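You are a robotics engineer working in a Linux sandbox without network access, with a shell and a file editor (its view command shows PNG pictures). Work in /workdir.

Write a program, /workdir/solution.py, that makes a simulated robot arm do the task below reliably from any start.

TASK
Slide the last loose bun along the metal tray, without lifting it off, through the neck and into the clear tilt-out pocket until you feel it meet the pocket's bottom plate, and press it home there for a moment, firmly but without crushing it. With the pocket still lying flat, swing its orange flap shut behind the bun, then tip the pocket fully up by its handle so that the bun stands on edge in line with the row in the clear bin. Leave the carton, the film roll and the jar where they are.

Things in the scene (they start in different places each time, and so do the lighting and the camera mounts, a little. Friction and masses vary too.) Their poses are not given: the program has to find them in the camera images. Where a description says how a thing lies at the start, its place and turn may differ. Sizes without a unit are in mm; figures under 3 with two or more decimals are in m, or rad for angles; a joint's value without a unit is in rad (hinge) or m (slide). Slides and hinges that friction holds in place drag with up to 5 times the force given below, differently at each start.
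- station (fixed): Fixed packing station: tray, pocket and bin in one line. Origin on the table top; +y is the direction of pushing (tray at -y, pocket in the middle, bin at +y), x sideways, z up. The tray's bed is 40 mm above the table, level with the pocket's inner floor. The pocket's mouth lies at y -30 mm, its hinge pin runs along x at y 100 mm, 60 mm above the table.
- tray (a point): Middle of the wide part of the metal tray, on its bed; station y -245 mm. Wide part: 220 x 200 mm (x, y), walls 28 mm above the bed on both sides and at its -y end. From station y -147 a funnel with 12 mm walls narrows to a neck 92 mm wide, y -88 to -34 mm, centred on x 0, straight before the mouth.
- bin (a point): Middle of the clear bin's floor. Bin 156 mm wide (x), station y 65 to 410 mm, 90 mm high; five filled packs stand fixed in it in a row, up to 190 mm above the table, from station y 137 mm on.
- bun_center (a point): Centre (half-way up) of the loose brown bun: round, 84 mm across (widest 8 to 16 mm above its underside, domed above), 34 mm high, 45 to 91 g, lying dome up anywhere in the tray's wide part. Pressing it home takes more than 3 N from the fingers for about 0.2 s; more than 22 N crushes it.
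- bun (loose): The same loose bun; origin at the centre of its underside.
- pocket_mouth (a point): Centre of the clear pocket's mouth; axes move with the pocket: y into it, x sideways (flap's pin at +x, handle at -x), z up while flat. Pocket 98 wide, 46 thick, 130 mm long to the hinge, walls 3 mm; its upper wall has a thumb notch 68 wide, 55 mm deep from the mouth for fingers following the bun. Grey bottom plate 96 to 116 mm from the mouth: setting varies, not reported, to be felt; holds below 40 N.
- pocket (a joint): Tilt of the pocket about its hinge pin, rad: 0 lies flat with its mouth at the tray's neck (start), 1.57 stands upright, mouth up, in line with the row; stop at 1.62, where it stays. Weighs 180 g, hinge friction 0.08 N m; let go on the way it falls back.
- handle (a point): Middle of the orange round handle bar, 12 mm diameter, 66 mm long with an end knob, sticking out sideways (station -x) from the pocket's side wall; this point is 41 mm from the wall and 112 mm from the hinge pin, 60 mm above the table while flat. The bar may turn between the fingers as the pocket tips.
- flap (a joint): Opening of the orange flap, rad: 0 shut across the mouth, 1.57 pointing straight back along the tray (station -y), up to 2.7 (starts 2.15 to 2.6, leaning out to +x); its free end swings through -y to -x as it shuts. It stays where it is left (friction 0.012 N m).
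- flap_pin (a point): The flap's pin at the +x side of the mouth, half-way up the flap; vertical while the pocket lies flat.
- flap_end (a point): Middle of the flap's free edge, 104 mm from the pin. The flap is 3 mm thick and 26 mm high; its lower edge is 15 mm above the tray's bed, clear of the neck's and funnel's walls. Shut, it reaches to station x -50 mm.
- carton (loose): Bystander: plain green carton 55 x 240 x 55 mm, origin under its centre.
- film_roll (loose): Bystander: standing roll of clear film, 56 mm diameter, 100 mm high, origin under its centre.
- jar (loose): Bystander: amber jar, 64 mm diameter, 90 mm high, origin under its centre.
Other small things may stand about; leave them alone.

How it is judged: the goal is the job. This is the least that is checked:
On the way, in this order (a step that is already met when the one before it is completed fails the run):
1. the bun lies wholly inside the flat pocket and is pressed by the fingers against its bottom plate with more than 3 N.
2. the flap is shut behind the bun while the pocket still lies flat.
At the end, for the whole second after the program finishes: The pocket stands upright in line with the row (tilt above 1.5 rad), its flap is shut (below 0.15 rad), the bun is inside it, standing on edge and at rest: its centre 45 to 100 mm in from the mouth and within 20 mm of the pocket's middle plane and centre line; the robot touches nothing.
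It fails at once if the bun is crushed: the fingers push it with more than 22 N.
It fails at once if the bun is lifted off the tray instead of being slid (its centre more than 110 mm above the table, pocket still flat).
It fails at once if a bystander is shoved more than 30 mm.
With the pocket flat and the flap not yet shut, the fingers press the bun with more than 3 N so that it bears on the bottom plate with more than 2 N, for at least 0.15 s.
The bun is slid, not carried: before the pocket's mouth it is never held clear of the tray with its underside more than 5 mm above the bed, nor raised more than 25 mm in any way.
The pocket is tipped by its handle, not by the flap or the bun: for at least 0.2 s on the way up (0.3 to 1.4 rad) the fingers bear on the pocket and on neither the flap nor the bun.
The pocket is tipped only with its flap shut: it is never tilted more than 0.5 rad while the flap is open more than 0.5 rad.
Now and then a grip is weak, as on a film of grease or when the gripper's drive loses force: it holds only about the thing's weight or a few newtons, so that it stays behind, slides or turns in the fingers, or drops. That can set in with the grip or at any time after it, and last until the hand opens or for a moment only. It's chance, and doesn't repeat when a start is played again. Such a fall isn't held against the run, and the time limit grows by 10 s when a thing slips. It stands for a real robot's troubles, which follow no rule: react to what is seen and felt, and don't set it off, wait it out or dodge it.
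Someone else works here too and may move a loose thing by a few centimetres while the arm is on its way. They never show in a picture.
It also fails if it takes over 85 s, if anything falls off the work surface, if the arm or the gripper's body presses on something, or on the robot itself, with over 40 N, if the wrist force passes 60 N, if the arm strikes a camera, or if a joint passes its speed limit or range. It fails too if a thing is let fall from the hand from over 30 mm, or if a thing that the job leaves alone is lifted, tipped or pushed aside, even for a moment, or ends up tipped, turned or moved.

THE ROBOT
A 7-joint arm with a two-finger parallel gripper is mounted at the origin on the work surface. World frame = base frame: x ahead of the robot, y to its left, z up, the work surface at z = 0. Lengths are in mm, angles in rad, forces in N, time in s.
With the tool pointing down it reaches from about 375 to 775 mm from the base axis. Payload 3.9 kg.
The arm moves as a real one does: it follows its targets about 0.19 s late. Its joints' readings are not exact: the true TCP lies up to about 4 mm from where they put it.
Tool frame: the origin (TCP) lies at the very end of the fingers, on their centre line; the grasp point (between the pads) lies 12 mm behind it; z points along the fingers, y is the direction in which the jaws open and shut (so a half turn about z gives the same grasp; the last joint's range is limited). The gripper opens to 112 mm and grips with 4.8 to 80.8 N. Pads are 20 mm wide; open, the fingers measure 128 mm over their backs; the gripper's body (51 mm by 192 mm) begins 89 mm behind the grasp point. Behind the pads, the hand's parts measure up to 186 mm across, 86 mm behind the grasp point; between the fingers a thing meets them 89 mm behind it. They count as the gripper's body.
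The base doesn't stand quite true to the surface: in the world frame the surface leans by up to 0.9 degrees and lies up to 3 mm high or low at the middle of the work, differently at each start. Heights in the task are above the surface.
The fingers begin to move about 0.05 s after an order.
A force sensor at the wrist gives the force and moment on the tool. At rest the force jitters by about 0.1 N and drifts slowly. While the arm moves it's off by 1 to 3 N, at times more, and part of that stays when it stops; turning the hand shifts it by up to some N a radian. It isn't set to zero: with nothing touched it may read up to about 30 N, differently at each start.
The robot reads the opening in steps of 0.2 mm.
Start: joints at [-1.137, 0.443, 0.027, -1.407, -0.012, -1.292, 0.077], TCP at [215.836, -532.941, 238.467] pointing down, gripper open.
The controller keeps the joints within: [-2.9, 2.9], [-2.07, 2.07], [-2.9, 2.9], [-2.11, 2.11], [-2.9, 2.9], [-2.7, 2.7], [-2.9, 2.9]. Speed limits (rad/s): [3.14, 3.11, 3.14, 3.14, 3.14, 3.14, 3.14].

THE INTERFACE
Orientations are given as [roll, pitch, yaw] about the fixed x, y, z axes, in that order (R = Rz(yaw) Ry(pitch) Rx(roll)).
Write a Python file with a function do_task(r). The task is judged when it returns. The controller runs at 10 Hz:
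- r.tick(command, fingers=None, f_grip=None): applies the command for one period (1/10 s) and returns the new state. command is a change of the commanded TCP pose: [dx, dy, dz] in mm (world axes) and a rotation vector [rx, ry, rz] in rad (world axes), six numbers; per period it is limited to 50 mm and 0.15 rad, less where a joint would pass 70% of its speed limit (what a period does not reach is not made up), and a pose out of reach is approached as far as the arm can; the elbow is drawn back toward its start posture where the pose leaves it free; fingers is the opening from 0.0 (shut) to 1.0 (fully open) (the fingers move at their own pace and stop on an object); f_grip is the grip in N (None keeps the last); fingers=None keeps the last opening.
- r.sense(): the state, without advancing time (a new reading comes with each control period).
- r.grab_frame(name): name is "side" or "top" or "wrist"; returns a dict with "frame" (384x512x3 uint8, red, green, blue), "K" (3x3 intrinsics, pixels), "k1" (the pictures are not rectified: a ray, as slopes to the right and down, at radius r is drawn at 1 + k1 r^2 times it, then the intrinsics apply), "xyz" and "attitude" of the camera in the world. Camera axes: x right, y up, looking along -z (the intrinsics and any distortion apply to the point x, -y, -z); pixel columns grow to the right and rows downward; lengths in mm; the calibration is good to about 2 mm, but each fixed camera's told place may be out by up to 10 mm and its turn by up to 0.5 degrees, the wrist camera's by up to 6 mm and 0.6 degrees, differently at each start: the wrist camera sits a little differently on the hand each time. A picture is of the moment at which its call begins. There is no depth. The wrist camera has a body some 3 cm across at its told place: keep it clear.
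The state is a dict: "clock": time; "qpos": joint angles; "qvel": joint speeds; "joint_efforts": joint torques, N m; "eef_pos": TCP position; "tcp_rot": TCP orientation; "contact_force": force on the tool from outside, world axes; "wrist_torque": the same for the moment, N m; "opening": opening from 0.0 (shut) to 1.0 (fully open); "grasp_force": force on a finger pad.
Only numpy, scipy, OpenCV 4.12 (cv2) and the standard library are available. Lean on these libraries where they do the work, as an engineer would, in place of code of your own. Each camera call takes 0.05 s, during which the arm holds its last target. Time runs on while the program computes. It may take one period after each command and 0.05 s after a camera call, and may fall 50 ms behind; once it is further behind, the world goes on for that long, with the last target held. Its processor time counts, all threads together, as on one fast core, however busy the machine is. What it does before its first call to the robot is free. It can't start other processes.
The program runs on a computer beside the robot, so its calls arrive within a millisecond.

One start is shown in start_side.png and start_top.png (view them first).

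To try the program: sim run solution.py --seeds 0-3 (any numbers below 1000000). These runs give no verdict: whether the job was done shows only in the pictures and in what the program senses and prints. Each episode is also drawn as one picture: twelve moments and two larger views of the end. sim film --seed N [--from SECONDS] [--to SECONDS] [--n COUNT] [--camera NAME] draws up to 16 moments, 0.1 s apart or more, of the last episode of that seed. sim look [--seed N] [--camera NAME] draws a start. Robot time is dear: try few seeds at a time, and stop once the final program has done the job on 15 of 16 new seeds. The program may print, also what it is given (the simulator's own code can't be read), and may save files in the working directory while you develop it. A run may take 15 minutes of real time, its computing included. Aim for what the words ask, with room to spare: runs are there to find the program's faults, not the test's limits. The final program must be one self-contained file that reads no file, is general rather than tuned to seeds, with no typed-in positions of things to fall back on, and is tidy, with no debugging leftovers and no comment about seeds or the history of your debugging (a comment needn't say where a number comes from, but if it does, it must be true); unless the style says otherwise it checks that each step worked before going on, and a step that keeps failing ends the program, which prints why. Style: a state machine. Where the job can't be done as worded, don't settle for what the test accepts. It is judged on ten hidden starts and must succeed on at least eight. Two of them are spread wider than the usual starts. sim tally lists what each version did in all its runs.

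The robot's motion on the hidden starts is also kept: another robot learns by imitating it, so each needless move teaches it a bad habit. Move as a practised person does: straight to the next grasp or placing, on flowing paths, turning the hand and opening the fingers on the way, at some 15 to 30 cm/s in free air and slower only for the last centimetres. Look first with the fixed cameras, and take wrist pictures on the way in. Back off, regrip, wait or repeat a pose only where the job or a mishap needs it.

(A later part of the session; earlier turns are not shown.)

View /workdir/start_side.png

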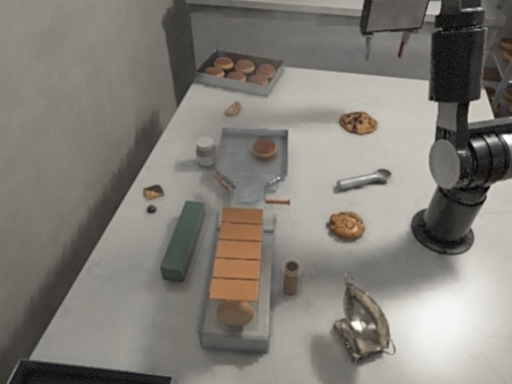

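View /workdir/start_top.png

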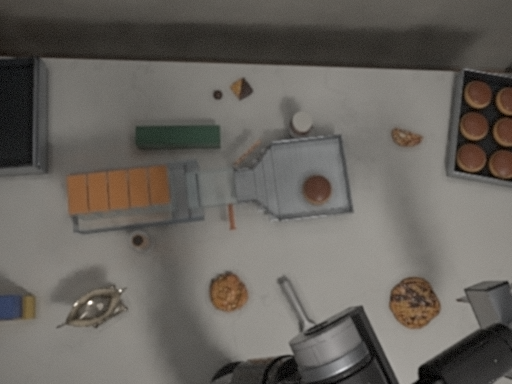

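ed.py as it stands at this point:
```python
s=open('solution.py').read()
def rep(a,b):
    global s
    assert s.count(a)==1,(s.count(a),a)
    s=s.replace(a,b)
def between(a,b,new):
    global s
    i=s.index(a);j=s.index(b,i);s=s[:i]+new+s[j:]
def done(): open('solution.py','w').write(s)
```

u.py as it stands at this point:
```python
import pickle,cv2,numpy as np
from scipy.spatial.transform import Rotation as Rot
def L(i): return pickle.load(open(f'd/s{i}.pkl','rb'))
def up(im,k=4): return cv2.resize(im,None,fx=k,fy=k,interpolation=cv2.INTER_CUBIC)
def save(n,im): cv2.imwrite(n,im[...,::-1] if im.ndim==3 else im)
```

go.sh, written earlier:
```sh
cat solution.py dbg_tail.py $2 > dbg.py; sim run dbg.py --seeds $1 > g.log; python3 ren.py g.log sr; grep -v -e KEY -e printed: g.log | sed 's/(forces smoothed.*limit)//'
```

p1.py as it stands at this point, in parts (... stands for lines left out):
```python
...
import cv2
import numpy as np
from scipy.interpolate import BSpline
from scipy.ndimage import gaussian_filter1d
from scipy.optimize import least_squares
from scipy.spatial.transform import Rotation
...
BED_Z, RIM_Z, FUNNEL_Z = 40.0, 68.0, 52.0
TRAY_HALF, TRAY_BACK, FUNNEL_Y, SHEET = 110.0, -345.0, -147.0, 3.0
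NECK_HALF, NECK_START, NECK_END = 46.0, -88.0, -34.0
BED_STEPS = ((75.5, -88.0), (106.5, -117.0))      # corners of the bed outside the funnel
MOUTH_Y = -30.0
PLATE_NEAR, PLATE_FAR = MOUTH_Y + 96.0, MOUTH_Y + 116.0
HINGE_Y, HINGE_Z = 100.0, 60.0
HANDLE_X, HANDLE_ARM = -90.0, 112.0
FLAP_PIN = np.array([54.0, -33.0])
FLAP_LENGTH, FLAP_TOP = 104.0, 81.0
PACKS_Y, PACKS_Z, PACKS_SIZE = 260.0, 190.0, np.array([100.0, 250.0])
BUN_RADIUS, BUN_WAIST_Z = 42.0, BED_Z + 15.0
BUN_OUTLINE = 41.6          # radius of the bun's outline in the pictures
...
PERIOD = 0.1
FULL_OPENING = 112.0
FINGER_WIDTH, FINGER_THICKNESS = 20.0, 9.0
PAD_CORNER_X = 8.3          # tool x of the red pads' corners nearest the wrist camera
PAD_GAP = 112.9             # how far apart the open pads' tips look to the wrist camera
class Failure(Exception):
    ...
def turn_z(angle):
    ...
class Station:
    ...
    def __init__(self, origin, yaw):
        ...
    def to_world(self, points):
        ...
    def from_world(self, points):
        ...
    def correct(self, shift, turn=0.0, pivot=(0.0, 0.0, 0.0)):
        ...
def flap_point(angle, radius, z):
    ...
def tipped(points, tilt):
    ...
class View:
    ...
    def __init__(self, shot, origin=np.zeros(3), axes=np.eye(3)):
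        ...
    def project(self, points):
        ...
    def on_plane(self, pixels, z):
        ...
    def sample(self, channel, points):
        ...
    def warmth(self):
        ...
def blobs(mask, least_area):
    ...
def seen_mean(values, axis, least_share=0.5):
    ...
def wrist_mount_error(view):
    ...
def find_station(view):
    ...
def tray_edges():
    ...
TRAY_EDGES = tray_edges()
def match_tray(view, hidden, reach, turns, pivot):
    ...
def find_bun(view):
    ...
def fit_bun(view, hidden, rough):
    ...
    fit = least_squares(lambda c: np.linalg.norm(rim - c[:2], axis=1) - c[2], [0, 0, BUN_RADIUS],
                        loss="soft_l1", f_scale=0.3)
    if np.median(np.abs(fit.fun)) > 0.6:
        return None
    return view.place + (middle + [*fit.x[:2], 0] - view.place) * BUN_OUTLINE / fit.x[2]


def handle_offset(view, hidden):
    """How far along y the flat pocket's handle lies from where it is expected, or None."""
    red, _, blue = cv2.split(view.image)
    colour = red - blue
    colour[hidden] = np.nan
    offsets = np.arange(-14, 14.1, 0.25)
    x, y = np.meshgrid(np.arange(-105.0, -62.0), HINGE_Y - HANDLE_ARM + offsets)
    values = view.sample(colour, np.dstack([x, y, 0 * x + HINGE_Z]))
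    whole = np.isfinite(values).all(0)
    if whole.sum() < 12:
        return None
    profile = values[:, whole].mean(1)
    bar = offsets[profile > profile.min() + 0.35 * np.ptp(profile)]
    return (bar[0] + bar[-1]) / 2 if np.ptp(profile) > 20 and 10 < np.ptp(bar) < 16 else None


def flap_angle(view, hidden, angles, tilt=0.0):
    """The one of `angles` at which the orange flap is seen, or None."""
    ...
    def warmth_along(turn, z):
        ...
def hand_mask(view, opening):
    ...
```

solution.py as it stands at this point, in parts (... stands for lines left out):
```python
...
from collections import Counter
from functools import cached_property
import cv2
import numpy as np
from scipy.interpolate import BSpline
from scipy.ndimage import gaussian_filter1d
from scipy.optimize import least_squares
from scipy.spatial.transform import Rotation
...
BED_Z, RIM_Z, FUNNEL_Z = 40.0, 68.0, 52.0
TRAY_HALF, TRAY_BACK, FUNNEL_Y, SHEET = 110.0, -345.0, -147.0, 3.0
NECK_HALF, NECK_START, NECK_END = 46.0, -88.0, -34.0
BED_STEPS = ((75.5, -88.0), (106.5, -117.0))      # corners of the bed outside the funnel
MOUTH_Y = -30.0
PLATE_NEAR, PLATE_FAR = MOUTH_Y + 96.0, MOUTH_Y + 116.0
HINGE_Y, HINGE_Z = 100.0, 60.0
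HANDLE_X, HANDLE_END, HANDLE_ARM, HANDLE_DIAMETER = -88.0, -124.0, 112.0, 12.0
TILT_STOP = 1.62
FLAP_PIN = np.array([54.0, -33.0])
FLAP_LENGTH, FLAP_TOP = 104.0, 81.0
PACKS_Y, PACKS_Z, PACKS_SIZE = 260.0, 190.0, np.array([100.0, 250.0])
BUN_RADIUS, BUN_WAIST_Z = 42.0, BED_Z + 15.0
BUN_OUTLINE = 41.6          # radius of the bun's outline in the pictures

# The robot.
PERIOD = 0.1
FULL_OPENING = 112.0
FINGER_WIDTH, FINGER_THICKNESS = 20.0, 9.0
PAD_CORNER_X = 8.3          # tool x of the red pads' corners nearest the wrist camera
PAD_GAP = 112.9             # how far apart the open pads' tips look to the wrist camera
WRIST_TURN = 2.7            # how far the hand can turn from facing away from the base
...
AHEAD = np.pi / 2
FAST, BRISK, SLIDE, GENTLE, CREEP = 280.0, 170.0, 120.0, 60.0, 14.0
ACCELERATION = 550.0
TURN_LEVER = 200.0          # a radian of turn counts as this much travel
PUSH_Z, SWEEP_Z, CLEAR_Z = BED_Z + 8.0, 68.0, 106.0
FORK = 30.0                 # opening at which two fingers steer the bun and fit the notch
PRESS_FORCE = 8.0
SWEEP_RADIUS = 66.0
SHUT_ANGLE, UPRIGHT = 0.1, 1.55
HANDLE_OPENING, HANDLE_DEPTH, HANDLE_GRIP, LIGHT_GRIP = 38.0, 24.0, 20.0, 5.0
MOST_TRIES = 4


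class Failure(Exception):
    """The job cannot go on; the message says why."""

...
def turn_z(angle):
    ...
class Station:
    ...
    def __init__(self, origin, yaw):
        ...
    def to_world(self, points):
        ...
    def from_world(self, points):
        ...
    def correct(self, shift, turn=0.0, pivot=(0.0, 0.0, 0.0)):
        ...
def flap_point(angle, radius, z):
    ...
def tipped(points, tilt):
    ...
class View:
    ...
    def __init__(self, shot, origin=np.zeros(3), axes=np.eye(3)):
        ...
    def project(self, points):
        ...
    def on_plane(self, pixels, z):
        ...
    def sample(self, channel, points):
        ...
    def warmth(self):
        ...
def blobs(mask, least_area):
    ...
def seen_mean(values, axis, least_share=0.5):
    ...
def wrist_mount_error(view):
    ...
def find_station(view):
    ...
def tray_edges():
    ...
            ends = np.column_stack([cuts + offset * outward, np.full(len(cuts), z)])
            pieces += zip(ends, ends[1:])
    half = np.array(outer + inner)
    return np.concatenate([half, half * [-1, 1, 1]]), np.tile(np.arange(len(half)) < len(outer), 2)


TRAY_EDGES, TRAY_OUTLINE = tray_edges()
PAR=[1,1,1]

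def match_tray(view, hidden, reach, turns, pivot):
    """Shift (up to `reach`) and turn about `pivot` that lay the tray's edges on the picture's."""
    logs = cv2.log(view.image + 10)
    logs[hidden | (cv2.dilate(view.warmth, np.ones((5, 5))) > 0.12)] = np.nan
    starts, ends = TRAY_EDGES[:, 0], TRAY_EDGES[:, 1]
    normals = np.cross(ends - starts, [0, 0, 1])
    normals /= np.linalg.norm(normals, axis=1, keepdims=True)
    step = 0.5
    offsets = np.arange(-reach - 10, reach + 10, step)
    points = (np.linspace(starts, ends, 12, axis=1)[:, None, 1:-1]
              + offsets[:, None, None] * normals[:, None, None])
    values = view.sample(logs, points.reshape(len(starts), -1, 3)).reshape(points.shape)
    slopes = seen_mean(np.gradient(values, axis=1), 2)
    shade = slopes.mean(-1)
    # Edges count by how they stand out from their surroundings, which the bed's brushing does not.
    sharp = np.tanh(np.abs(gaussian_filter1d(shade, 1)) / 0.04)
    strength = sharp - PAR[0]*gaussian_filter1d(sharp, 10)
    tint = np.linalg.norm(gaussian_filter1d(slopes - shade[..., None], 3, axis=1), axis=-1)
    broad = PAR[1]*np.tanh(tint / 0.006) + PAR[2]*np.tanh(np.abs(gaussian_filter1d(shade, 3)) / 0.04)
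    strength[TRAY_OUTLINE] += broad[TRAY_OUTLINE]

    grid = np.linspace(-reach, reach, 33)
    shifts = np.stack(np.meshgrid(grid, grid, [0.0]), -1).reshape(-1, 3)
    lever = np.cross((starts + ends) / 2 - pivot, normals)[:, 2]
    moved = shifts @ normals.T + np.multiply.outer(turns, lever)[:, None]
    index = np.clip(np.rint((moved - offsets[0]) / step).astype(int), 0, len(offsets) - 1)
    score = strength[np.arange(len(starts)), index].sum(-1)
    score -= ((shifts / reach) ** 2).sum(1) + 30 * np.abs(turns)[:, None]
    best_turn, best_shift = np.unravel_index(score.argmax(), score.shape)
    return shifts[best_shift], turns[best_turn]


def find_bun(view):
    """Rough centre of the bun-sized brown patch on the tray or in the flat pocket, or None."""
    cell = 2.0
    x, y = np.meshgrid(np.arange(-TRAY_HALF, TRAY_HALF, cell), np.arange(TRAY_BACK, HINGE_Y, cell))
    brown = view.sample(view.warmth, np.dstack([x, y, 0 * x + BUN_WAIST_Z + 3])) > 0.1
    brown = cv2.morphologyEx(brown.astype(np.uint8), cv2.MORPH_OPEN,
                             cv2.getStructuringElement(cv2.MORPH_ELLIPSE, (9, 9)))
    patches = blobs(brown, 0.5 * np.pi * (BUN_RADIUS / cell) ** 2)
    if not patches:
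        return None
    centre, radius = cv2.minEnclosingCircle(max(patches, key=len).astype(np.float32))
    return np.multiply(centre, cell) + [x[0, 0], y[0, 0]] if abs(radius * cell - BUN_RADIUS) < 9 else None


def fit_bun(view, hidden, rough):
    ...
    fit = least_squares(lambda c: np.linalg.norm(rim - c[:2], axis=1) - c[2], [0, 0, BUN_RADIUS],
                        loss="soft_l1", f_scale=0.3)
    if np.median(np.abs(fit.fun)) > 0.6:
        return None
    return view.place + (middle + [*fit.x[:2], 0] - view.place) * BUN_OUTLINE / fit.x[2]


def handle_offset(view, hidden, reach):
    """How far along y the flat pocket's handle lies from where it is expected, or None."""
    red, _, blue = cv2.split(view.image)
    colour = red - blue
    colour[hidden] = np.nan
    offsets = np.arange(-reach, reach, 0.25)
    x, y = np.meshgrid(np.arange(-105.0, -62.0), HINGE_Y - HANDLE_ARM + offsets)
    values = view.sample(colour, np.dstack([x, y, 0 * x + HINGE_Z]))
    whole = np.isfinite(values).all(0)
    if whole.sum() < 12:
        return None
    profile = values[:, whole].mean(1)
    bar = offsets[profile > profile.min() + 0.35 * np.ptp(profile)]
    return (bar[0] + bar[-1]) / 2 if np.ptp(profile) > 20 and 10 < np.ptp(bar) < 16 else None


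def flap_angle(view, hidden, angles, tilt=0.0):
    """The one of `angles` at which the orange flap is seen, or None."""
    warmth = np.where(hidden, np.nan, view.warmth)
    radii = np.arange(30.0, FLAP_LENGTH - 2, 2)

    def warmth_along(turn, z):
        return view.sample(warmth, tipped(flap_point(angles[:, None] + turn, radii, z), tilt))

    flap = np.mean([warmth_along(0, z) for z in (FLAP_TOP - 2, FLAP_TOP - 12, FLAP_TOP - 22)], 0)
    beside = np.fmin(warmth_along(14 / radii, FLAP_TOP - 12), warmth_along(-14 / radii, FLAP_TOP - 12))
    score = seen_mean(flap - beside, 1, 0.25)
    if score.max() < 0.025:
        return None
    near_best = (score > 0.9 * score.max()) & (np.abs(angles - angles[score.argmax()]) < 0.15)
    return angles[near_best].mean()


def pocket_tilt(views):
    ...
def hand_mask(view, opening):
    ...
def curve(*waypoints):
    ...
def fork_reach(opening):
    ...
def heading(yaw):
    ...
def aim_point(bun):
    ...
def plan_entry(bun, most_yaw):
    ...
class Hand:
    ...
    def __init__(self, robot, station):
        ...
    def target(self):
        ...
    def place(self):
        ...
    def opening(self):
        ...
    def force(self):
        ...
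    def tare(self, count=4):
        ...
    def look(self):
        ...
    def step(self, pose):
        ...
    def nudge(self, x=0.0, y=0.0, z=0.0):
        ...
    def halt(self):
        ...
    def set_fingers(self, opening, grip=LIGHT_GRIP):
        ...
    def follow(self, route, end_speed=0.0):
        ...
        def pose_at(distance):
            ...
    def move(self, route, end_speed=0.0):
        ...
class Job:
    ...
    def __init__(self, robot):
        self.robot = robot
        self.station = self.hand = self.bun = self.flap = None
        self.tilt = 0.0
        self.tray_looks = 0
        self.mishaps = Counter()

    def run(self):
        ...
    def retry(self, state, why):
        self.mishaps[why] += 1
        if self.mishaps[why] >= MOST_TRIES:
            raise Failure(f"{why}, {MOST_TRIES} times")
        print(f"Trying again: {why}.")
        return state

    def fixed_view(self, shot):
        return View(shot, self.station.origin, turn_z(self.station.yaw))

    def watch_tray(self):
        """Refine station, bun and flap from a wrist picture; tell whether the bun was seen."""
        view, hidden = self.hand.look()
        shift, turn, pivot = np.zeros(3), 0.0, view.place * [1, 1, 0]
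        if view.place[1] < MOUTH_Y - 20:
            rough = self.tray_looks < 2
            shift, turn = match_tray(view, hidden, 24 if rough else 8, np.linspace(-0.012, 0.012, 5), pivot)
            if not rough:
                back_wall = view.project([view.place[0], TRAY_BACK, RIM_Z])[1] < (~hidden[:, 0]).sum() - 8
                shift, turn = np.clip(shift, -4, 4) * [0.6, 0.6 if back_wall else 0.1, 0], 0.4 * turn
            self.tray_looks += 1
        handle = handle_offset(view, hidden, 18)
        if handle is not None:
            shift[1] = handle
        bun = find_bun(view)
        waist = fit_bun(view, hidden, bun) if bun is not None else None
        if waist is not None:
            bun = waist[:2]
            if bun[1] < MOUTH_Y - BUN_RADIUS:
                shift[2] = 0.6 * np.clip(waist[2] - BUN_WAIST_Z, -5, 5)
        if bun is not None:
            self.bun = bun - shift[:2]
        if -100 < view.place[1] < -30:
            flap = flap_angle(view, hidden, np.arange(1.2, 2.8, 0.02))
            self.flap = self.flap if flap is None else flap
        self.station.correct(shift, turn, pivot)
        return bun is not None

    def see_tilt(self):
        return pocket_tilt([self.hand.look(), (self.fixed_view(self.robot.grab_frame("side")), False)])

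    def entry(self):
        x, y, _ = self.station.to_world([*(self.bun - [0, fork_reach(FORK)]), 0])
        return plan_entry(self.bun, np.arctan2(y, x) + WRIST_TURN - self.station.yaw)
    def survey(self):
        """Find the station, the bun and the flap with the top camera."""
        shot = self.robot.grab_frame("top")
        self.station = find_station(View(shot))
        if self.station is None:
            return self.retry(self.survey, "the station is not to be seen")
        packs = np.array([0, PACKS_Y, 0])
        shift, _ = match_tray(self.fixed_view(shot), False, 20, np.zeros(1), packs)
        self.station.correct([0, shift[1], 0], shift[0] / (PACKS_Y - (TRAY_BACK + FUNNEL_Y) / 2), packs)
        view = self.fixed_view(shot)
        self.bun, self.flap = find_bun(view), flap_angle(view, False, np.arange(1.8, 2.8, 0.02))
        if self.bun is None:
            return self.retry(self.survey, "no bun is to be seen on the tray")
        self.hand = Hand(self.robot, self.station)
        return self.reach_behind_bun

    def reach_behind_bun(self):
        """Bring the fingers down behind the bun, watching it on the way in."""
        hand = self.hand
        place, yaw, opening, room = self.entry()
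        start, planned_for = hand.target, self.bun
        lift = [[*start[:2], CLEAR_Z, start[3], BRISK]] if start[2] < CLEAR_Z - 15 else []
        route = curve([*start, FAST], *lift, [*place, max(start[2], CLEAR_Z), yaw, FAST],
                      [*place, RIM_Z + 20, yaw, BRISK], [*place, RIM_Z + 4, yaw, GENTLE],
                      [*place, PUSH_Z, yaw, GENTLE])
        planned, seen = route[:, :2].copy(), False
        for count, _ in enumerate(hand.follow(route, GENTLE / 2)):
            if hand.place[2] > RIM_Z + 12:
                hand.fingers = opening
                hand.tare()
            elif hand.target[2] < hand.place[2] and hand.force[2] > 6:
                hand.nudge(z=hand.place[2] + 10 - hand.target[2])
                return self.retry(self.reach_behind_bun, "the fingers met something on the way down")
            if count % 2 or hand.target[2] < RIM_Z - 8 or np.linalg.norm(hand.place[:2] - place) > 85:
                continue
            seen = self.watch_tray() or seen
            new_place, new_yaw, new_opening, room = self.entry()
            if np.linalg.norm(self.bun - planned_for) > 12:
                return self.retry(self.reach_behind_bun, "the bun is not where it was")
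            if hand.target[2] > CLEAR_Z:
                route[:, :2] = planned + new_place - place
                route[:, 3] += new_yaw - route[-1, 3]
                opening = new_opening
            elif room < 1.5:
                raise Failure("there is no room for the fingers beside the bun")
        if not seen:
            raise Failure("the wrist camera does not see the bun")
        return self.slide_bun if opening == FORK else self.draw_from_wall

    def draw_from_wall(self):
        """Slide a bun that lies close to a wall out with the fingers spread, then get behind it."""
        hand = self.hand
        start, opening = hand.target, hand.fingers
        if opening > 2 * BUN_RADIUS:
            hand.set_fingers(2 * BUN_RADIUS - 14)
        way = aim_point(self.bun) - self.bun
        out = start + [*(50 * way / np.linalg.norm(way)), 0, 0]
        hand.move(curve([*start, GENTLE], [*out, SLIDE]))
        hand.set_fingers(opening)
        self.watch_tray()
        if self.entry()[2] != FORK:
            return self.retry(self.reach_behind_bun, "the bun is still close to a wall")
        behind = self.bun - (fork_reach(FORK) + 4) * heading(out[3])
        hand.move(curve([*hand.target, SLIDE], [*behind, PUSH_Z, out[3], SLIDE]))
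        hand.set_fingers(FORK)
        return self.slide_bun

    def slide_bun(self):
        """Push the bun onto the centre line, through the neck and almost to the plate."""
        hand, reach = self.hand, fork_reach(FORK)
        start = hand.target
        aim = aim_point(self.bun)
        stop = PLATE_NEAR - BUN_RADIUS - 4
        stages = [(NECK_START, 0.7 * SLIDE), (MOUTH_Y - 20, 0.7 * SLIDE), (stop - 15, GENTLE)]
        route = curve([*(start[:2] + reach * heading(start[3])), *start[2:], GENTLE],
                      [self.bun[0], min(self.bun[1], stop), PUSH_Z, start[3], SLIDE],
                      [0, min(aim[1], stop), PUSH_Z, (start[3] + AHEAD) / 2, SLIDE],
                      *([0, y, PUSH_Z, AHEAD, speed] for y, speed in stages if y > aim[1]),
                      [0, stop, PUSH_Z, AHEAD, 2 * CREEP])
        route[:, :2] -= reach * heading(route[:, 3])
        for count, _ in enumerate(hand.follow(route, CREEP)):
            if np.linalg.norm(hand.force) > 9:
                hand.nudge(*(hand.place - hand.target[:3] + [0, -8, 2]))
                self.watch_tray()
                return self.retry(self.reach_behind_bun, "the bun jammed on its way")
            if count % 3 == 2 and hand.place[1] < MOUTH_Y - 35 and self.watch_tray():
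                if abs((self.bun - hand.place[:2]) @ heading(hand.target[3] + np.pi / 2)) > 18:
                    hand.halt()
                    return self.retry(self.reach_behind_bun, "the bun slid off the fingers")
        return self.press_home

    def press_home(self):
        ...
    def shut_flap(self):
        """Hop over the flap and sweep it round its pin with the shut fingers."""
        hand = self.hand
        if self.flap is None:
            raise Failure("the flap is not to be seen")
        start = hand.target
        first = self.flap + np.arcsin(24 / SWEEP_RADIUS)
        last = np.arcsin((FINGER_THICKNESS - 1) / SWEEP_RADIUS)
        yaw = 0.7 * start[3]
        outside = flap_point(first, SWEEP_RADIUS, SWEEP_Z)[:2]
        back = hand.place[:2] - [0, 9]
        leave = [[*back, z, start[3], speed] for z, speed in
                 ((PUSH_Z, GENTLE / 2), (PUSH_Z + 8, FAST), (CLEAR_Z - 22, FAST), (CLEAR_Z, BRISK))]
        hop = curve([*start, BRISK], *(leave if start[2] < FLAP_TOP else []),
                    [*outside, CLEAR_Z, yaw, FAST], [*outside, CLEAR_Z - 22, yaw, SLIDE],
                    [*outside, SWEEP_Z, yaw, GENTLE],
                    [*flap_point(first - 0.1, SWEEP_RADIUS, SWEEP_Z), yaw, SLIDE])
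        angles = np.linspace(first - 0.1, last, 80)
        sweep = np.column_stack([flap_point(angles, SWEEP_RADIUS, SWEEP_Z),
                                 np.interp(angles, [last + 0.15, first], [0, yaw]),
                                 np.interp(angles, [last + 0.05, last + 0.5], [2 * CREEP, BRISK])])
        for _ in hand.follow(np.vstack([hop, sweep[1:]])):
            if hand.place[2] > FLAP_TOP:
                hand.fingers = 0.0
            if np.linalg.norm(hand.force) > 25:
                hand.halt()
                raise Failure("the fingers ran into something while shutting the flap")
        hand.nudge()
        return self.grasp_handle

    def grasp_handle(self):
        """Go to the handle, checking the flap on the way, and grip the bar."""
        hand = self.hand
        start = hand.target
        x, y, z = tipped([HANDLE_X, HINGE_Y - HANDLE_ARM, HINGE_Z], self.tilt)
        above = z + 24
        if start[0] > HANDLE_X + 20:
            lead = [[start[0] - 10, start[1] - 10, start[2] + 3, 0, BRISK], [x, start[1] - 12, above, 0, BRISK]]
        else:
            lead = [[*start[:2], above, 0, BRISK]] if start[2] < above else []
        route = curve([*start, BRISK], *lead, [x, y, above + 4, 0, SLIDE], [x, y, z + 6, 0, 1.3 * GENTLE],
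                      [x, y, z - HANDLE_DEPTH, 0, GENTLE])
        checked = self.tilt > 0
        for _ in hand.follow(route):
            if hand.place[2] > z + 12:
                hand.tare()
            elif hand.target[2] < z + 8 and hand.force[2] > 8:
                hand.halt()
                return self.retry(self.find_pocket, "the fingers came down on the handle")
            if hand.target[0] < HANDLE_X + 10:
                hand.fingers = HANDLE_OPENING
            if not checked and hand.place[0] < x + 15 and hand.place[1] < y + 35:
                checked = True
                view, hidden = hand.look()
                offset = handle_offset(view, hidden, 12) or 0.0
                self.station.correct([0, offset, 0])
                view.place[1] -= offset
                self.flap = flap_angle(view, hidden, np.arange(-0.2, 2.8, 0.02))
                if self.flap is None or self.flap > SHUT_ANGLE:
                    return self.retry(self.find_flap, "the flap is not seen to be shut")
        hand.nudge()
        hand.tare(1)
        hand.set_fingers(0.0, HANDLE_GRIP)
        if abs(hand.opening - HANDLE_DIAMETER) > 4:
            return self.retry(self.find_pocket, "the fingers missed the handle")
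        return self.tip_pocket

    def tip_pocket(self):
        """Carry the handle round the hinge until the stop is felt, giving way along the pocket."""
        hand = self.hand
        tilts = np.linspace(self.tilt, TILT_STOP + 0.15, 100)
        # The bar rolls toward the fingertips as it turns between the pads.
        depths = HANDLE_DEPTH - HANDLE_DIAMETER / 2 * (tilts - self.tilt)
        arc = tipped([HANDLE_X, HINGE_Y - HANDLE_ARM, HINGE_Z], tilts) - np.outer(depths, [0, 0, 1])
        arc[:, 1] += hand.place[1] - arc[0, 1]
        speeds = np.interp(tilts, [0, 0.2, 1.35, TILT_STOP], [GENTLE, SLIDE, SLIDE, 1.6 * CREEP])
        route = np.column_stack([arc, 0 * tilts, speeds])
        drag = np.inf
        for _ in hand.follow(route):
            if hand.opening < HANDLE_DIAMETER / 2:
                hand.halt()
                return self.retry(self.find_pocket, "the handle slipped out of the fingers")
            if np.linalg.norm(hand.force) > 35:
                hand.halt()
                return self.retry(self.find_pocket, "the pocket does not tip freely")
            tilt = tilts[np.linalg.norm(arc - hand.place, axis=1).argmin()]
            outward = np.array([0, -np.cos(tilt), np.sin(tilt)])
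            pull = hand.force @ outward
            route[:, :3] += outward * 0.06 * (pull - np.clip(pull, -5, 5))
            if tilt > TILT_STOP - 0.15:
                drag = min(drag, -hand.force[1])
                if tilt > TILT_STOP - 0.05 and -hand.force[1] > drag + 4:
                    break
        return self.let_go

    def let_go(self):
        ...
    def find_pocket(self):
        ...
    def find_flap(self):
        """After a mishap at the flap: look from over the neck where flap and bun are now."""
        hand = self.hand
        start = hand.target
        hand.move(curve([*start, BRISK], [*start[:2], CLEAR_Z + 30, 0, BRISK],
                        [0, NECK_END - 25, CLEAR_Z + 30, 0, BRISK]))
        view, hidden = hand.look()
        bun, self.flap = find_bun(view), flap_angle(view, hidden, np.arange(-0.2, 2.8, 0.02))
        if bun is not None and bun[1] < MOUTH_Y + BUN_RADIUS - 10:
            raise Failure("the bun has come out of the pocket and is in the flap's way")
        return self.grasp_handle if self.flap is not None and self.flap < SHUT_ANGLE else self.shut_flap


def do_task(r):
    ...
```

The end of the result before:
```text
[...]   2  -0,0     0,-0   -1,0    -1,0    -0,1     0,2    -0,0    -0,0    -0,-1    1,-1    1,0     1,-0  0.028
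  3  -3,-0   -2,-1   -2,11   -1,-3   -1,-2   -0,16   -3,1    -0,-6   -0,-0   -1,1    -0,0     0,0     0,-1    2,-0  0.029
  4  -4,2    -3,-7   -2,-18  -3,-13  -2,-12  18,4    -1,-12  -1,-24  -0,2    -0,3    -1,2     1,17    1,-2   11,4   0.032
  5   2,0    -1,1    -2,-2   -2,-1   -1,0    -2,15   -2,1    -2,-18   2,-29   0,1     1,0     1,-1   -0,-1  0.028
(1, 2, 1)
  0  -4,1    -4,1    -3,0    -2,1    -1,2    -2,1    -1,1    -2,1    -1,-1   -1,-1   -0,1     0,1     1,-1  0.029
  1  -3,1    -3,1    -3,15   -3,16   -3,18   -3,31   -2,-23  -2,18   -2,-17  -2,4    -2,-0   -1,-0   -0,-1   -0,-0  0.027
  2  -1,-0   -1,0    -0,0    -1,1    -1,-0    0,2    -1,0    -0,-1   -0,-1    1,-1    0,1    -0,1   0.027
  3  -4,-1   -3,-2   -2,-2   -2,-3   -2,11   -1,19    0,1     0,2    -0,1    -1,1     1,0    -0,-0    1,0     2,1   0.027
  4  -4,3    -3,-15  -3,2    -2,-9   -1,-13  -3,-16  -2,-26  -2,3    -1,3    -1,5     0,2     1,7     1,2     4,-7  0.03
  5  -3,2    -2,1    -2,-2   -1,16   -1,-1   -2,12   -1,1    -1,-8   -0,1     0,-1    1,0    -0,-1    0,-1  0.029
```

```bash
cd /workdir; python3 - <<'E'
from ed import *
rep("PAR=[1,1,1]\n","TRAY_CENTRE = np.array([0.0, -245.0, 0.0])\n\n")
between("def match_tray","    logs = cv2.log",'''def tray_scores(view, hidden, shifts, turns, pivot):
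    """How well the tray's edges lie on the picture's, for each turn about `pivot` and each shift."""
''')
between("    step = 0.5\n    offsets","    points = (np.linspace(starts",'''    lever = np.cross((starts + ends) / 2 - pivot, normals)[:, 2]
    step = 0.5
    moved = np.rint((shifts @ normals.T + np.multiply.outer(turns, lever)[:, None]) / step).astype(int)
    first = moved.min() - 16
    offsets = step * np.arange(first, moved.max() + 17)
''')
between("    broad = PAR","def find_bun",'''    broad = 2 * np.tanh(tint / 0.006) + 0.5 * np.tanh(np.abs(gaussian_filter1d(shade, 3)) / 0.04)
    strength[TRAY_OUTLINE] += broad[TRAY_OUTLINE]
    # An edge that is out of sight counts neither way; one that is missing counts against.
    strength[shade == 0] = np.nan
    strength = np.nan_to_num(strength - seen_mean(strength, 1, 0)[:, None] - 0.15)
    return strength[np.arange(len(starts)), moved - first].sum(-1)


def shift_grid(reach_x, reach_y, step):
    x, y = (np.arange(-reach, reach + step / 2, step) for reach in (reach_x, reach_y))
    return np.stack(np.meshgrid(x, y, [0.0]), -1).reshape(-1, 3)


def best_match(scores, shifts, turns):
    turn, shift = np.unravel_index((scores - 30 * np.abs(turns)[:, None]).argmax(), scores.shape)
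    return shifts[shift], turns[turn]


''')
between("def handle_offset","def flap_angle",'''def handle_offset(view, hidden):
    """How far along y the flat pocket's handle lies from where it is expected, or None."""
    red, _, blue = cv2.split(view.image)
    offsets = np.arange(-45, 45, 0.25)
    x, y = np.meshgrid(np.arange(-105.0, -60.0), HINGE_Y - HANDLE_ARM + offsets)
    values = view.sample(np.where(hidden, np.nan, red - blue), np.dstack([x, y, 0 * x + HINGE_Z]))
    rise = gaussian_filter1d(seen_mean(np.gradient(values, axis=0), 1, 0.2), 3)
    edges = offsets[[rise.argmax(), rise.argmin()]]
    clear = min(rise.max(), -rise.min()) > 1.5 and abs(edges[1] - edges[0] - HANDLE_DIAMETER) < 2.5
    return edges.mean() if clear else None


''')
between("    def watch_tray","    def see_tilt",'''    def see_bun(self, view, hidden):
        """Update the bun's place, and the bed's height from its size; tell whether it was seen."""
        bun = find_bun(view)
        if bun is None:
            return False
        waist = fit_bun(view, hidden, bun)
        if waist is not None:
            bun = waist[:2]
            if bun[1] < MOUTH_Y - BUN_RADIUS:
                self.station.origin[2] += 0.6 * np.clip(waist[2] - BUN_WAIST_Z, -5, 5)
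        self.world_bun = self.station.to_world([*bun, 0])
        return True

    def watch_from_above(self):
        """Refine the station from this and the earlier wrist pictures; tell whether the bun was seen."""
        view, hidden = self.hand.look()
        seen = self.see_bun(view, hidden)
        if not self.handle_seen:
            shifts, turns = shift_grid(30, 30, 1.5), np.linspace(-0.03, 0.03, 7)
            view.place = self.surveyed.from_world(self.station.to_world(view.place)) * [1, 1, 0] + view.place * [0, 0, 1]
            view.axes = turn_z(self.station.yaw - self.surveyed.yaw) @ view.axes
            self.evidence = 0.85 * self.evidence + tray_scores(view, hidden, shifts, turns, TRAY_CENTRE)
            self.station.origin[:2], self.station.yaw = self.surveyed.origin[:2], self.surveyed.yaw
            self.station.correct(*best_match(self.evidence, shifts, turns), TRAY_CENTRE)
        return seen

    def watch_ahead(self):
        """Keep track of centre line, handle and flap while pushing; tell whether the bun was seen."""
        view, hidden = self.hand.look()
        seen = self.see_bun(view, hidden)
        shift, turn, pivot = np.zeros(3), 0.0, view.place * [1, 1, 0]
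        if view.place[1] < MOUTH_Y - 10:
            shifts, turns = shift_grid(4, 0, 0.5), np.linspace(-0.012, 0.012, 5)
            shift, turn = best_match(tray_scores(view, hidden, shifts, turns, pivot), shifts, turns)
        offset = handle_offset(view, hidden)
        self.station.correct([0.6 * shift[0], offset or 0.0, 0], 0.3 * turn, pivot)
        if offset is not None:
            if not self.handle_seen:
                view.place[1] -= offset
                self.flap = flap_angle(view, hidden, FLAP_ANGLES[FLAP_ANGLES > 1.6]) or self.flap
            self.handle_seen = True
        return seen

''')
rep("self.station = self.hand = self.bun = self.flap = None","self.surveyed = self.station = self.hand = self.world_bun = self.flap = None")
rep("self.tray_looks = 0","self.evidence, self.handle_seen = 0.0, False")
rep("    def fixed_view(self",'''    @property
    def bun(self):
        return self.station.from_world(self.world_bun)[:2]

    def fixed_view(self''')
rep("FLAP_LENGTH, FLAP_TOP = 104.0, 81.0\n","FLAP_LENGTH, FLAP_TOP = 104.0, 81.0\nFLAP_ANGLES = np.arange(-0.2, 2.8, 0.02)\n")
between("        shift, _ = match_tray(self.fixed","        return self.reach_behind_bun\n",'''        shifts, turns = shift_grid(22, 12, 1.0), np.zeros(1)
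        shift, _ = best_match(tray_scores(self.fixed_view(shot), False, shifts, turns, packs), shifts, turns)
        self.station.correct([0, shift[1] / 2, 0], shift[0] / (PACKS_Y - TRAY_CENTRE[1]), packs)
        view = self.fixed_view(shot)
        bun, self.flap = find_bun(view), flap_angle(view, False, FLAP_ANGLES[FLAP_ANGLES > 1.8])
        if bun is None:
            return self.retry(self.survey, "no bun is to be seen on the tray")
        self.world_bun = self.station.to_world([*bun, 0])
        self.surveyed = Station(self.station.origin, self.station.yaw)
        self.hand = Hand(self.robot, self.station)
''')
rep("start, planned_for = hand.target, self.bun","start, aimed_at = hand.target, self.bun")
between("        planned, seen = route","        if not seen:",'''        seen = False
        for count, _ in enumerate(hand.follow(route, GENTLE / 2)):
            if hand.place[2] > RIM_Z + 12:
                hand.fingers = opening
                hand.tare()
            elif hand.target[2] < hand.place[2] and hand.force[2] > 6:
                hand.nudge(z=hand.place[2] + 10 - hand.target[2])
                return self.retry(self.reach_behind_bun, "the fingers met something on the way down")
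            if count % 2 or hand.target[2] < RIM_Z - 8 or np.linalg.norm(hand.place[:2] - place) > 130:
                continue
            seen = self.watch_from_above() or seen
            moved, aimed_at = self.bun - aimed_at, self.bun
            if hand.target[2] > CLEAR_Z + 25:
                place, yaw, opening, room = self.entry()
            elif np.linalg.norm(moved) > 8:
                hand.halt()
                return self.retry(self.reach_behind_bun, "the bun has been moved")
            elif room < 1.5:
                raise Failure("there is no room for the fingers beside the bun")
            else:
                place = place + moved
            route[:, [0, 1, 3]] += [*place, yaw] - route[-1, [0, 1, 3]]
''')
s=open('solution.py').read()
import ed
ed.s=ed.s.replace("self.watch_tray()","self.watch_ahead()").replace("np.arange(-0.2, 2.8, 0.02))","FLAP_ANGLES)")
rep("np.linalg.norm(hand.force) > 9","np.linalg.norm(hand.force) > 6")
rep("38.0, 24.0, 20.0, 5.0","38.0, 19.0, 12.0, 5.0")
between("        checked = self.tilt > 0","        for _ in hand.follow(route):\n            if hand.place[2] > z + 12","        looks = 2 if self.tilt == 0 else 0\n")
between("            if not checked and","        hand.nudge()\n        hand.tare(1)",'''            if looks and hand.place[0] < x + 15 and abs(hand.place[1] - y) < (35 if looks == 2 else 9):
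                looks -= 1
                view, hidden = hand.look()
                offset = handle_offset(view, hidden) or 0.0
                self.station.correct([0, offset, 0])
                if looks:
                    view.place[1] -= offset
                    self.flap = flap_angle(view, hidden, FLAP_ANGLES)
                    if self.flap is None or self.flap > SHUT_ANGLE:
                        return self.retry(self.find_flap, "the flap is not seen to be shut")
''')
done()
E
sed -i 's/bun=j.bun,/bun=j.bun.copy(),/; s/^HOOK=/_ho=handle_offset;HO=[]\ndef handle_offset(v,h):\n    o=_ho(v,h)\n    if v.place[1]>-70: HO.append(None if o is None else round(float(o),1))\n    return o\nHOOK=/; s/,.q7.,round/,"HO",HO,"q7",round/' dbg_tail.py
python3 - <<'E'
from u import *;from solution import *
np.set_printoptions(precision=0,suppress=True)
class R:
    def __init__(s,d):s.d=d
    def grab_frame(s,n):return s.d[n]
    def sense(s):return s.d['s']
for i in range(40):
    j=Job(R(L(i)));j.survey();print(i,j.station.origin[:2],round(j.station.yaw,3),j.bun,round(j.flap,2),end=' | ')
E
sh go.sh 1-8
```

```text
seed 1: stopped at 0.05 s: the program stopped with an error, or used up its computing time (0.05 s)
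  peaks : {'wrist_N': 0.01, 'joint_speed': 0.0}
    Traceback (most recent call last):
      File "/workdir/dbg.py", line 847, in do_task
        print('peakF',{n[:6]:round(float(max(np.linalg.norm(l['f']) for l in R.log if l['n']==n)),1) for n in dict.fromkeys(l['n'] for l in R.log)},'plate',P and round(P[-1]['p'][1]+91.2+30,1),"HO",HO,"q7",round(min(l['q'][6] for l in R.log),2))
                                                                                                                                                                                                                    ~~~^^^^^^^^^^^^^^^^^^^^^^^^^^
    ValueError: min() iterable argument is empty
    Traceback (most recent call last):
      File "/workdir/dbg.py", line 842, in do_task
        R.name=st.__name__;st=st();out.append(f"{R.name}@{r.sense()['clock']:.1f}"+(f"(flap {j.flap if j.flap is None else round(j.flap,2)} tilt {j.tilt:.2f})" if R.name in('survey','slide_bun','grasp_handle','let_go','find_pocket') else '')+(str(j.bun.round()) if R.name in('survey','reach_behind_bun') else ''))
                              ~~^^
      File "/workdir/dbg.py", line 576, in survey
        shift, _ = best_match(tray_scores(self.fixed_view(shot), False, shifts, turns, packs), shifts, turns)
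                              ~~~~~~~~~~~^^^^^^^^^^^^^^^^^^^^^^^^^^^^^^^^^^^^^^^^^^^^^^^^^^^^
      File "/workdir/dbg.py", line 233, in tray_scores
        strength = sharp - PAR[0]*gaussian_filter1d(sharp, 10)
                           ^^^
    NameError: name 'PAR' is not defined
    
seed 2: stopped at 0.05 s: the program stopped with an error, or used up its computing time (0.05 s)
  peaks : {'wrist_N': 0.01, 'joint_speed': 0.0}
    Traceback (most recent call last):
      File "/workdir/dbg.py", line 847, in do_task
        print('peakF',{n[:6]:round(float(max(np.linalg.norm(l['f']) for l in R.log if l['n']==n)),1) for n in dict.fromkeys(l['n'] for l in R.log)},'plate',P and round(P[-1]['p'][1]+91.2+30,1),"HO",HO,"q7",round(min(l['q'][6] for l in R.log),2))
                                                                                                                                                                                                                    ~~~^^^^^^^^^^^^^^^^^^^^^^^^^^
    ValueError: min() iterable argument is empty
    Traceback (most recent call last):
      File "/workdir/dbg.py", line 842, in do_task
        R.name=st.__name__;st=st();out.append(f"{R.name}@{r.sense()['clock']:.1f}"+(f"(flap {j.flap if j.flap is None else round(j.flap,2)} tilt {j.tilt:.2f})" if R.name in('survey','slide_bun','grasp_handle','let_go','find_pocket') else '')+(str(j.bun.round()) if R.name in('survey','reach_behind_bun') else ''))
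                              ~~^^
      File "/workdir/dbg.py", line 576, in survey
        shift, _ = best_match(tray_scores(self.fixed_view(shot), False, shifts, turns, packs), shifts, turns)
                              ~~~~~~~~~~~^^^^^^^^^^^^^^^^^^^^^^^^^^^^^^^^^^^^^^^^^^^^^^^^^^^^
      File "/workdir/dbg.py", line 233, in tray_scores
        strength = sharp - PAR[0]*gaussian_filter1d(sharp, 10)
                           ^^^
    NameError: name 'PAR' is not defined
    
seed 3: stopped at 0.05 s: the program stopped with an error, or used up its computing time (0.05 s)
  peaks : {'wrist_N': 0.01, 'joint_speed': 0.0}
    Traceback (most recent call last):
      File "/workdir/dbg.py", line 847, in do_task
        print('peakF',{n[:6]:round(float(max(np.linalg.norm(l['f']) for l in R.log if l['n']==n)),1) for n in dict.fromkeys(l['n'] for l in R.log)},'plate',P and round(P[-1]['p'][1]+91.2+30,1),"HO",HO,"q7",round(min(l['q'][6] for l in R.log),2))
                                                                                                                                                                                                                    ~~~^^^^^^^^^^^^^^^^^^^^^^^^^^
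    ValueError: min() iterable argument is empty
    Traceback (most recent call last):
      File "/workdir/dbg.py", line 842, in do_task
        R.name=st.__name__;st=st();out.append(f"{R.name}@{r.sense()['clock']:.1f}"+(f"(flap {j.flap if j.flap is None else round(j.flap,2)} tilt {j.tilt:.2f})" if R.name in('survey','slide_bun','grasp_handle','let_go','find_pocket') else '')+(str(j.bun.round()) if R.name in('survey','reach_behind_bun') else ''))
                              ~~^^
      File "/workdir/dbg.py", line 576, in survey
        shift, _ = best_match(tray_scores(self.fixed_view(shot), False, shifts, turns, packs), shifts, turns)
                              ~~~~~~~~~~~^^^^^^^^^^^^^^^^^^^^^^^^^^^^^^^^^^^^^^^^^^^^^^^^^^^^
      File "/workdir/dbg.py", line 233, in tray_scores
        strength = sharp - PAR[0]*gaussian_filter1d(sharp, 10)
                           ^^^
    NameError: name 'PAR' is not defined
    
seed 4: stopped at 0.05 s: the program stopped with an error, or used up its computing time (0.05 s)
  peaks : {'wrist_N': 0.01, 'joint_speed': 0.0}
    Traceback (most recent call last):
      File "/workdir/dbg.py", line 847, in do_task
        print('peakF',{n[:6]:round(float(max(np.linalg.norm(l['f']) for l in R.log if l['n']==n)),1) for n in dict.fromkeys(l['n'] for l in R.log)},'plate',P and round(P[-1]['p'][1]+91.2+30,1),"HO",HO,"q7",round(min(l['q'][6] for l in R.log),2))
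                                                                                                                                                                                                                    ~~~^^^^^^^^^^^^^^^^^^^^^^^^^^
    ValueError: min() iterable argument is empty
    Traceback (most recent call last):
      File "/workdir/dbg.py", line 842, in do_task
        R.name=st.__name__;st=st();out.append(f"{R.name}@{r.sense()['clock']:.1f}"+(f"(flap {j.flap if j.flap is None else round(j.flap,2)} tilt {j.tilt:.2f})" if R.name in('survey','slide_bun','grasp_handle','let_go','find_pocket') else '')+(str(j.bun.round()) if R.name in('survey','reach_behind_bun') else ''))
                              ~~^^
      File "/workdir/dbg.py", line 576, in survey
        shift, _ = best_match(tray_scores(self.fixed_view(shot), False, shifts, turns, packs), shifts, turns)
                              ~~~~~~~~~~~^^^^^^^^^^^^^^^^^^^^^^^^^^^^^^^^^^^^^^^^^^^^^^^^^^^^
      File "/workdir/dbg.py", line 233, in tray_scores
        strength = sharp - PAR[0]*gaussian_filter1d(sharp, 10)
                           ^^^
    NameError: name 'PAR' is not defined
    
seed 5: stopped at 0.05 s: the program stopped with an error, or used up its computing time (0.05 s)
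  peaks : {'wrist_N': 0.0, 'joint_speed': 0.0}
    Traceback (most recent call last):
      File "/workdir/dbg.py", line 847, in do_task
        print('peakF',{n[:6]:round(float(max(np.linalg.norm(l['f']) for l in R.log if l['n']==n)),1) for n in dict.fromkeys(l['n'] for l in R.log)},'plate',P and round(P[-1]['p'][1]+91.2+30,1),"HO",HO,"q7",round(min(l['q'][6] for l in R.log),2))
                                                                                                                                                                                                                    ~~~^^^^^^^^^^^^^^^^^^^^^^^^^^
    ValueError: min() iterable argument is empty
    Traceback (most recent call last):
      File "/workdir/dbg.py", line 842, in do_task
        R.name=st.__name__;st=st();out.append(f"{R.name}@{r.sense()['clock']:.1f}"+(f"(flap {j.flap if j.flap is None else round(j.flap,2)} tilt {j.tilt:.2f})" if R.name in('survey','slide_bun','grasp_handle','let_go','find_pocket') else '')+(str(j.bun.round()) if R.name in('survey','reach_behind_bun') else ''))
                              ~~^^
      File "/workdir/dbg.py", line 576, in survey
        shift, _ = best_match(tray_scores(self.fixed_view(shot), False, shifts, turns, packs), shifts, turns)
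                              ~~~~~~~~~~~^^^^^^^^^^^^^^^^^^^^^^^^^^^^^^^^^^^^^^^^^^^^^^^^^^^^
      File "/workdir/dbg.py", line 233, in tray_scores
        strength = sharp - PAR[0]*gaussian_filter1d(sharp, 10)
                           ^^^
    NameError: name 'PAR' is not defined
    
seed 6: stopped at 0.05 s: the program stopped with an error, or used up its computing time (0.05 s)
  peaks : {'wrist_N': 0.01, 'joint_speed': 0.0}
    Traceback (most recent call last):
      File "/workdir/dbg.py", line 847, in do_task
        print('peakF',{n[:6]:round(float(max(np.linalg.norm(l['f']) for l in R.log if l['n']==n)),1) for n in dict.fromkeys(l['n'] for l in R.log)},'plate',P and round(P[-1]['p'][1]+91.2+30,1),"HO",HO,"q7",round(min(l['q'][6] for l in R.log),2))
                                                                                                                                                                                                                    ~~~^^^^^^^^^^^^^^^^^^^^^^^^^^
    ValueError: min() iterable argument is empty
    Traceback (most recent call last):
      File "/workdir/dbg.py", line 842, in do_task
        R.name=st.__name__;st=st();out.append(f"{R.name}@{r.sense()['clock']:.1f}"+(f"(flap {j.flap if j.flap is None else round(j.flap,2)} tilt {j.tilt:.2f})" if R.name in('survey','slide_bun','grasp_handle','let_go','find_pocket') else '')+(str(j.bun.round()) if R.name in('survey','reach_behind_bun') else ''))
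                              ~~^^
      File "/workdir/dbg.py", line 576, in survey
        shift, _ = best_match(tray_scores(self.fixed_view(shot), False, shifts, turns, packs), shifts, turns)
                              ~~~~~~~~~~~^^^^^^^^^^^^^^^^^^^^^^^^^^^^^^^^^^^^^^^^^^^^^^^^^^^^
      File "/workdir/dbg.py", line 233, in tray_scores
        strength = sharp - PAR[0]*gaussian_filter1d(sharp, 10)
                           ^^^
    NameError: name 'PAR' is not defined
    
seed 7: stopped at 0.05 s: the program stopped with an error, or used up its computing time (0.05 s)
  peaks : {'wrist_N': 0.02, 'joint_speed': 0.0}
    Traceback (most recent call last):
      File "/workdir/dbg.py", line 847, in do_task
        print('peakF',{n[:6]:round(float(max(np.linalg.norm(l['f']) for l in R.log if l['n']==n)),1) for n in dict.fromkeys(l['n'] for l in R.log)},'plate',P and round(P[-1]['p'][1]+91.2+30,1),"HO",HO,"q7",round(min(l['q'][6] for l in R.log),2))
                                                                                                                                                                                                                    ~~~^^^^^^^^^^^^^^^^^^^^^^^^^^
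    ValueError: min() iterable argument is empty
    Traceback (most recent call last):
      File "/workdir/dbg.py", line 842, in do_task
        R.name=st.__name__;st=st();out.append(f"{R.name}@{r.sense()['clock']:.1f}"+(f"(flap {j.flap if j.flap is None else round(j.flap,2)} tilt {j.tilt:.2f})" if R.name in('survey','slide_bun','grasp_handle','let_go','find_pocket') else '')+(str(j.bun.round()) if R.name in('survey','reach_behind_bun') else ''))
                              ~~^^
      File "/workdir/dbg.py", line 576, in survey
        shift, _ = best_match(tray_scores(self.fixed_view(shot), False, shifts, turns, packs), shifts, turns)
                              ~~~~~~~~~~~^^^^^^^^^^^^^^^^^^^^^^^^^^^^^^^^^^^^^^^^^^^^^^^^^^^^
      File "/workdir/dbg.py", line 233, in tray_scores
        strength = sharp - PAR[0]*gaussian_filter1d(sharp, 10)
                           ^^^
    NameError: name 'PAR' is not defined
    
seed 8: stopped at 0.05 s: the program stopped with an error, or used up its computing time (0.05 s)
  peaks : {'wrist_N': 0.01, 'joint_speed': 0.0}
    Traceback (most recent call last):
      File "/workdir/dbg.py", line 847, in do_task
        print('peakF',{n[:6]:round(float(max(np.linalg.norm(l['f']) for l in R.log if l['n']==n)),1) for n in dict.fromkeys(l['n'] for l in R.log)},'plate',P and round(P[-1]['p'][1]+91.2+30,1),"HO",HO,"q7",round(min(l['q'][6] for l in R.log),2))
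                                                                                                                                                                                                                    ~~~^^^^^^^^^^^^^^^^^^^^^^^^^^
    ValueError: min() iterable argument is empty
    Traceback (most recent call last):
      File "/workdir/dbg.py", line 842, in do_task
        R.name=st.__name__;st=st();out.append(f"{R.name}@{r.sense()['clock']:.1f}"+(f"(flap {j.flap if j.flap is None else round(j.flap,2)} tilt {j.tilt:.2f})" if R.name in('survey','slide_bun','grasp_handle','let_go','find_pocket') else '')+(str(j.bun.round()) if R.name in('survey','reach_behind_bun') else ''))
                              ~~^^
      File "/workdir/dbg.py", line 576, in survey
        shift, _ = best_match(tray_scores(self.fixed_view(shot), False, shifts, turns, packs), shifts, turns)
                              ~~~~~~~~~~~^^^^^^^^^^^^^^^^^^^^^^^^^^^^^^^^^^^^^^^^^^^^^^^^^^^^
      File "/workdir/dbg.py", line 233, in tray_scores
        strength = sharp - PAR[0]*gaussian_filter1d(sharp, 10)
                           ^^^
    NameError: name 'PAR' is not defined
    
8 run
Traceback (most recent call last):
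  File "<stdin>", line 8, in <module>
  File "/workdir/solution.py", line 576, in survey
    shift, _ = best_match(tray_scores(self.fixed_view(shot), False, shifts, turns, packs), shifts, turns)
                          ~~~~~~~~~~~^^^^^^^^^^^^^^^^^^^^^^^^^^^^^^^^^^^^^^^^^^^^^^^^^^^^
  File "/workdir/solution.py", line 233, in tray_scores
    strength = sharp - PAR[0]*gaussian_filter1d(sharp, 10)
                       ^^^
NameError: name 'PAR' is not defined
```

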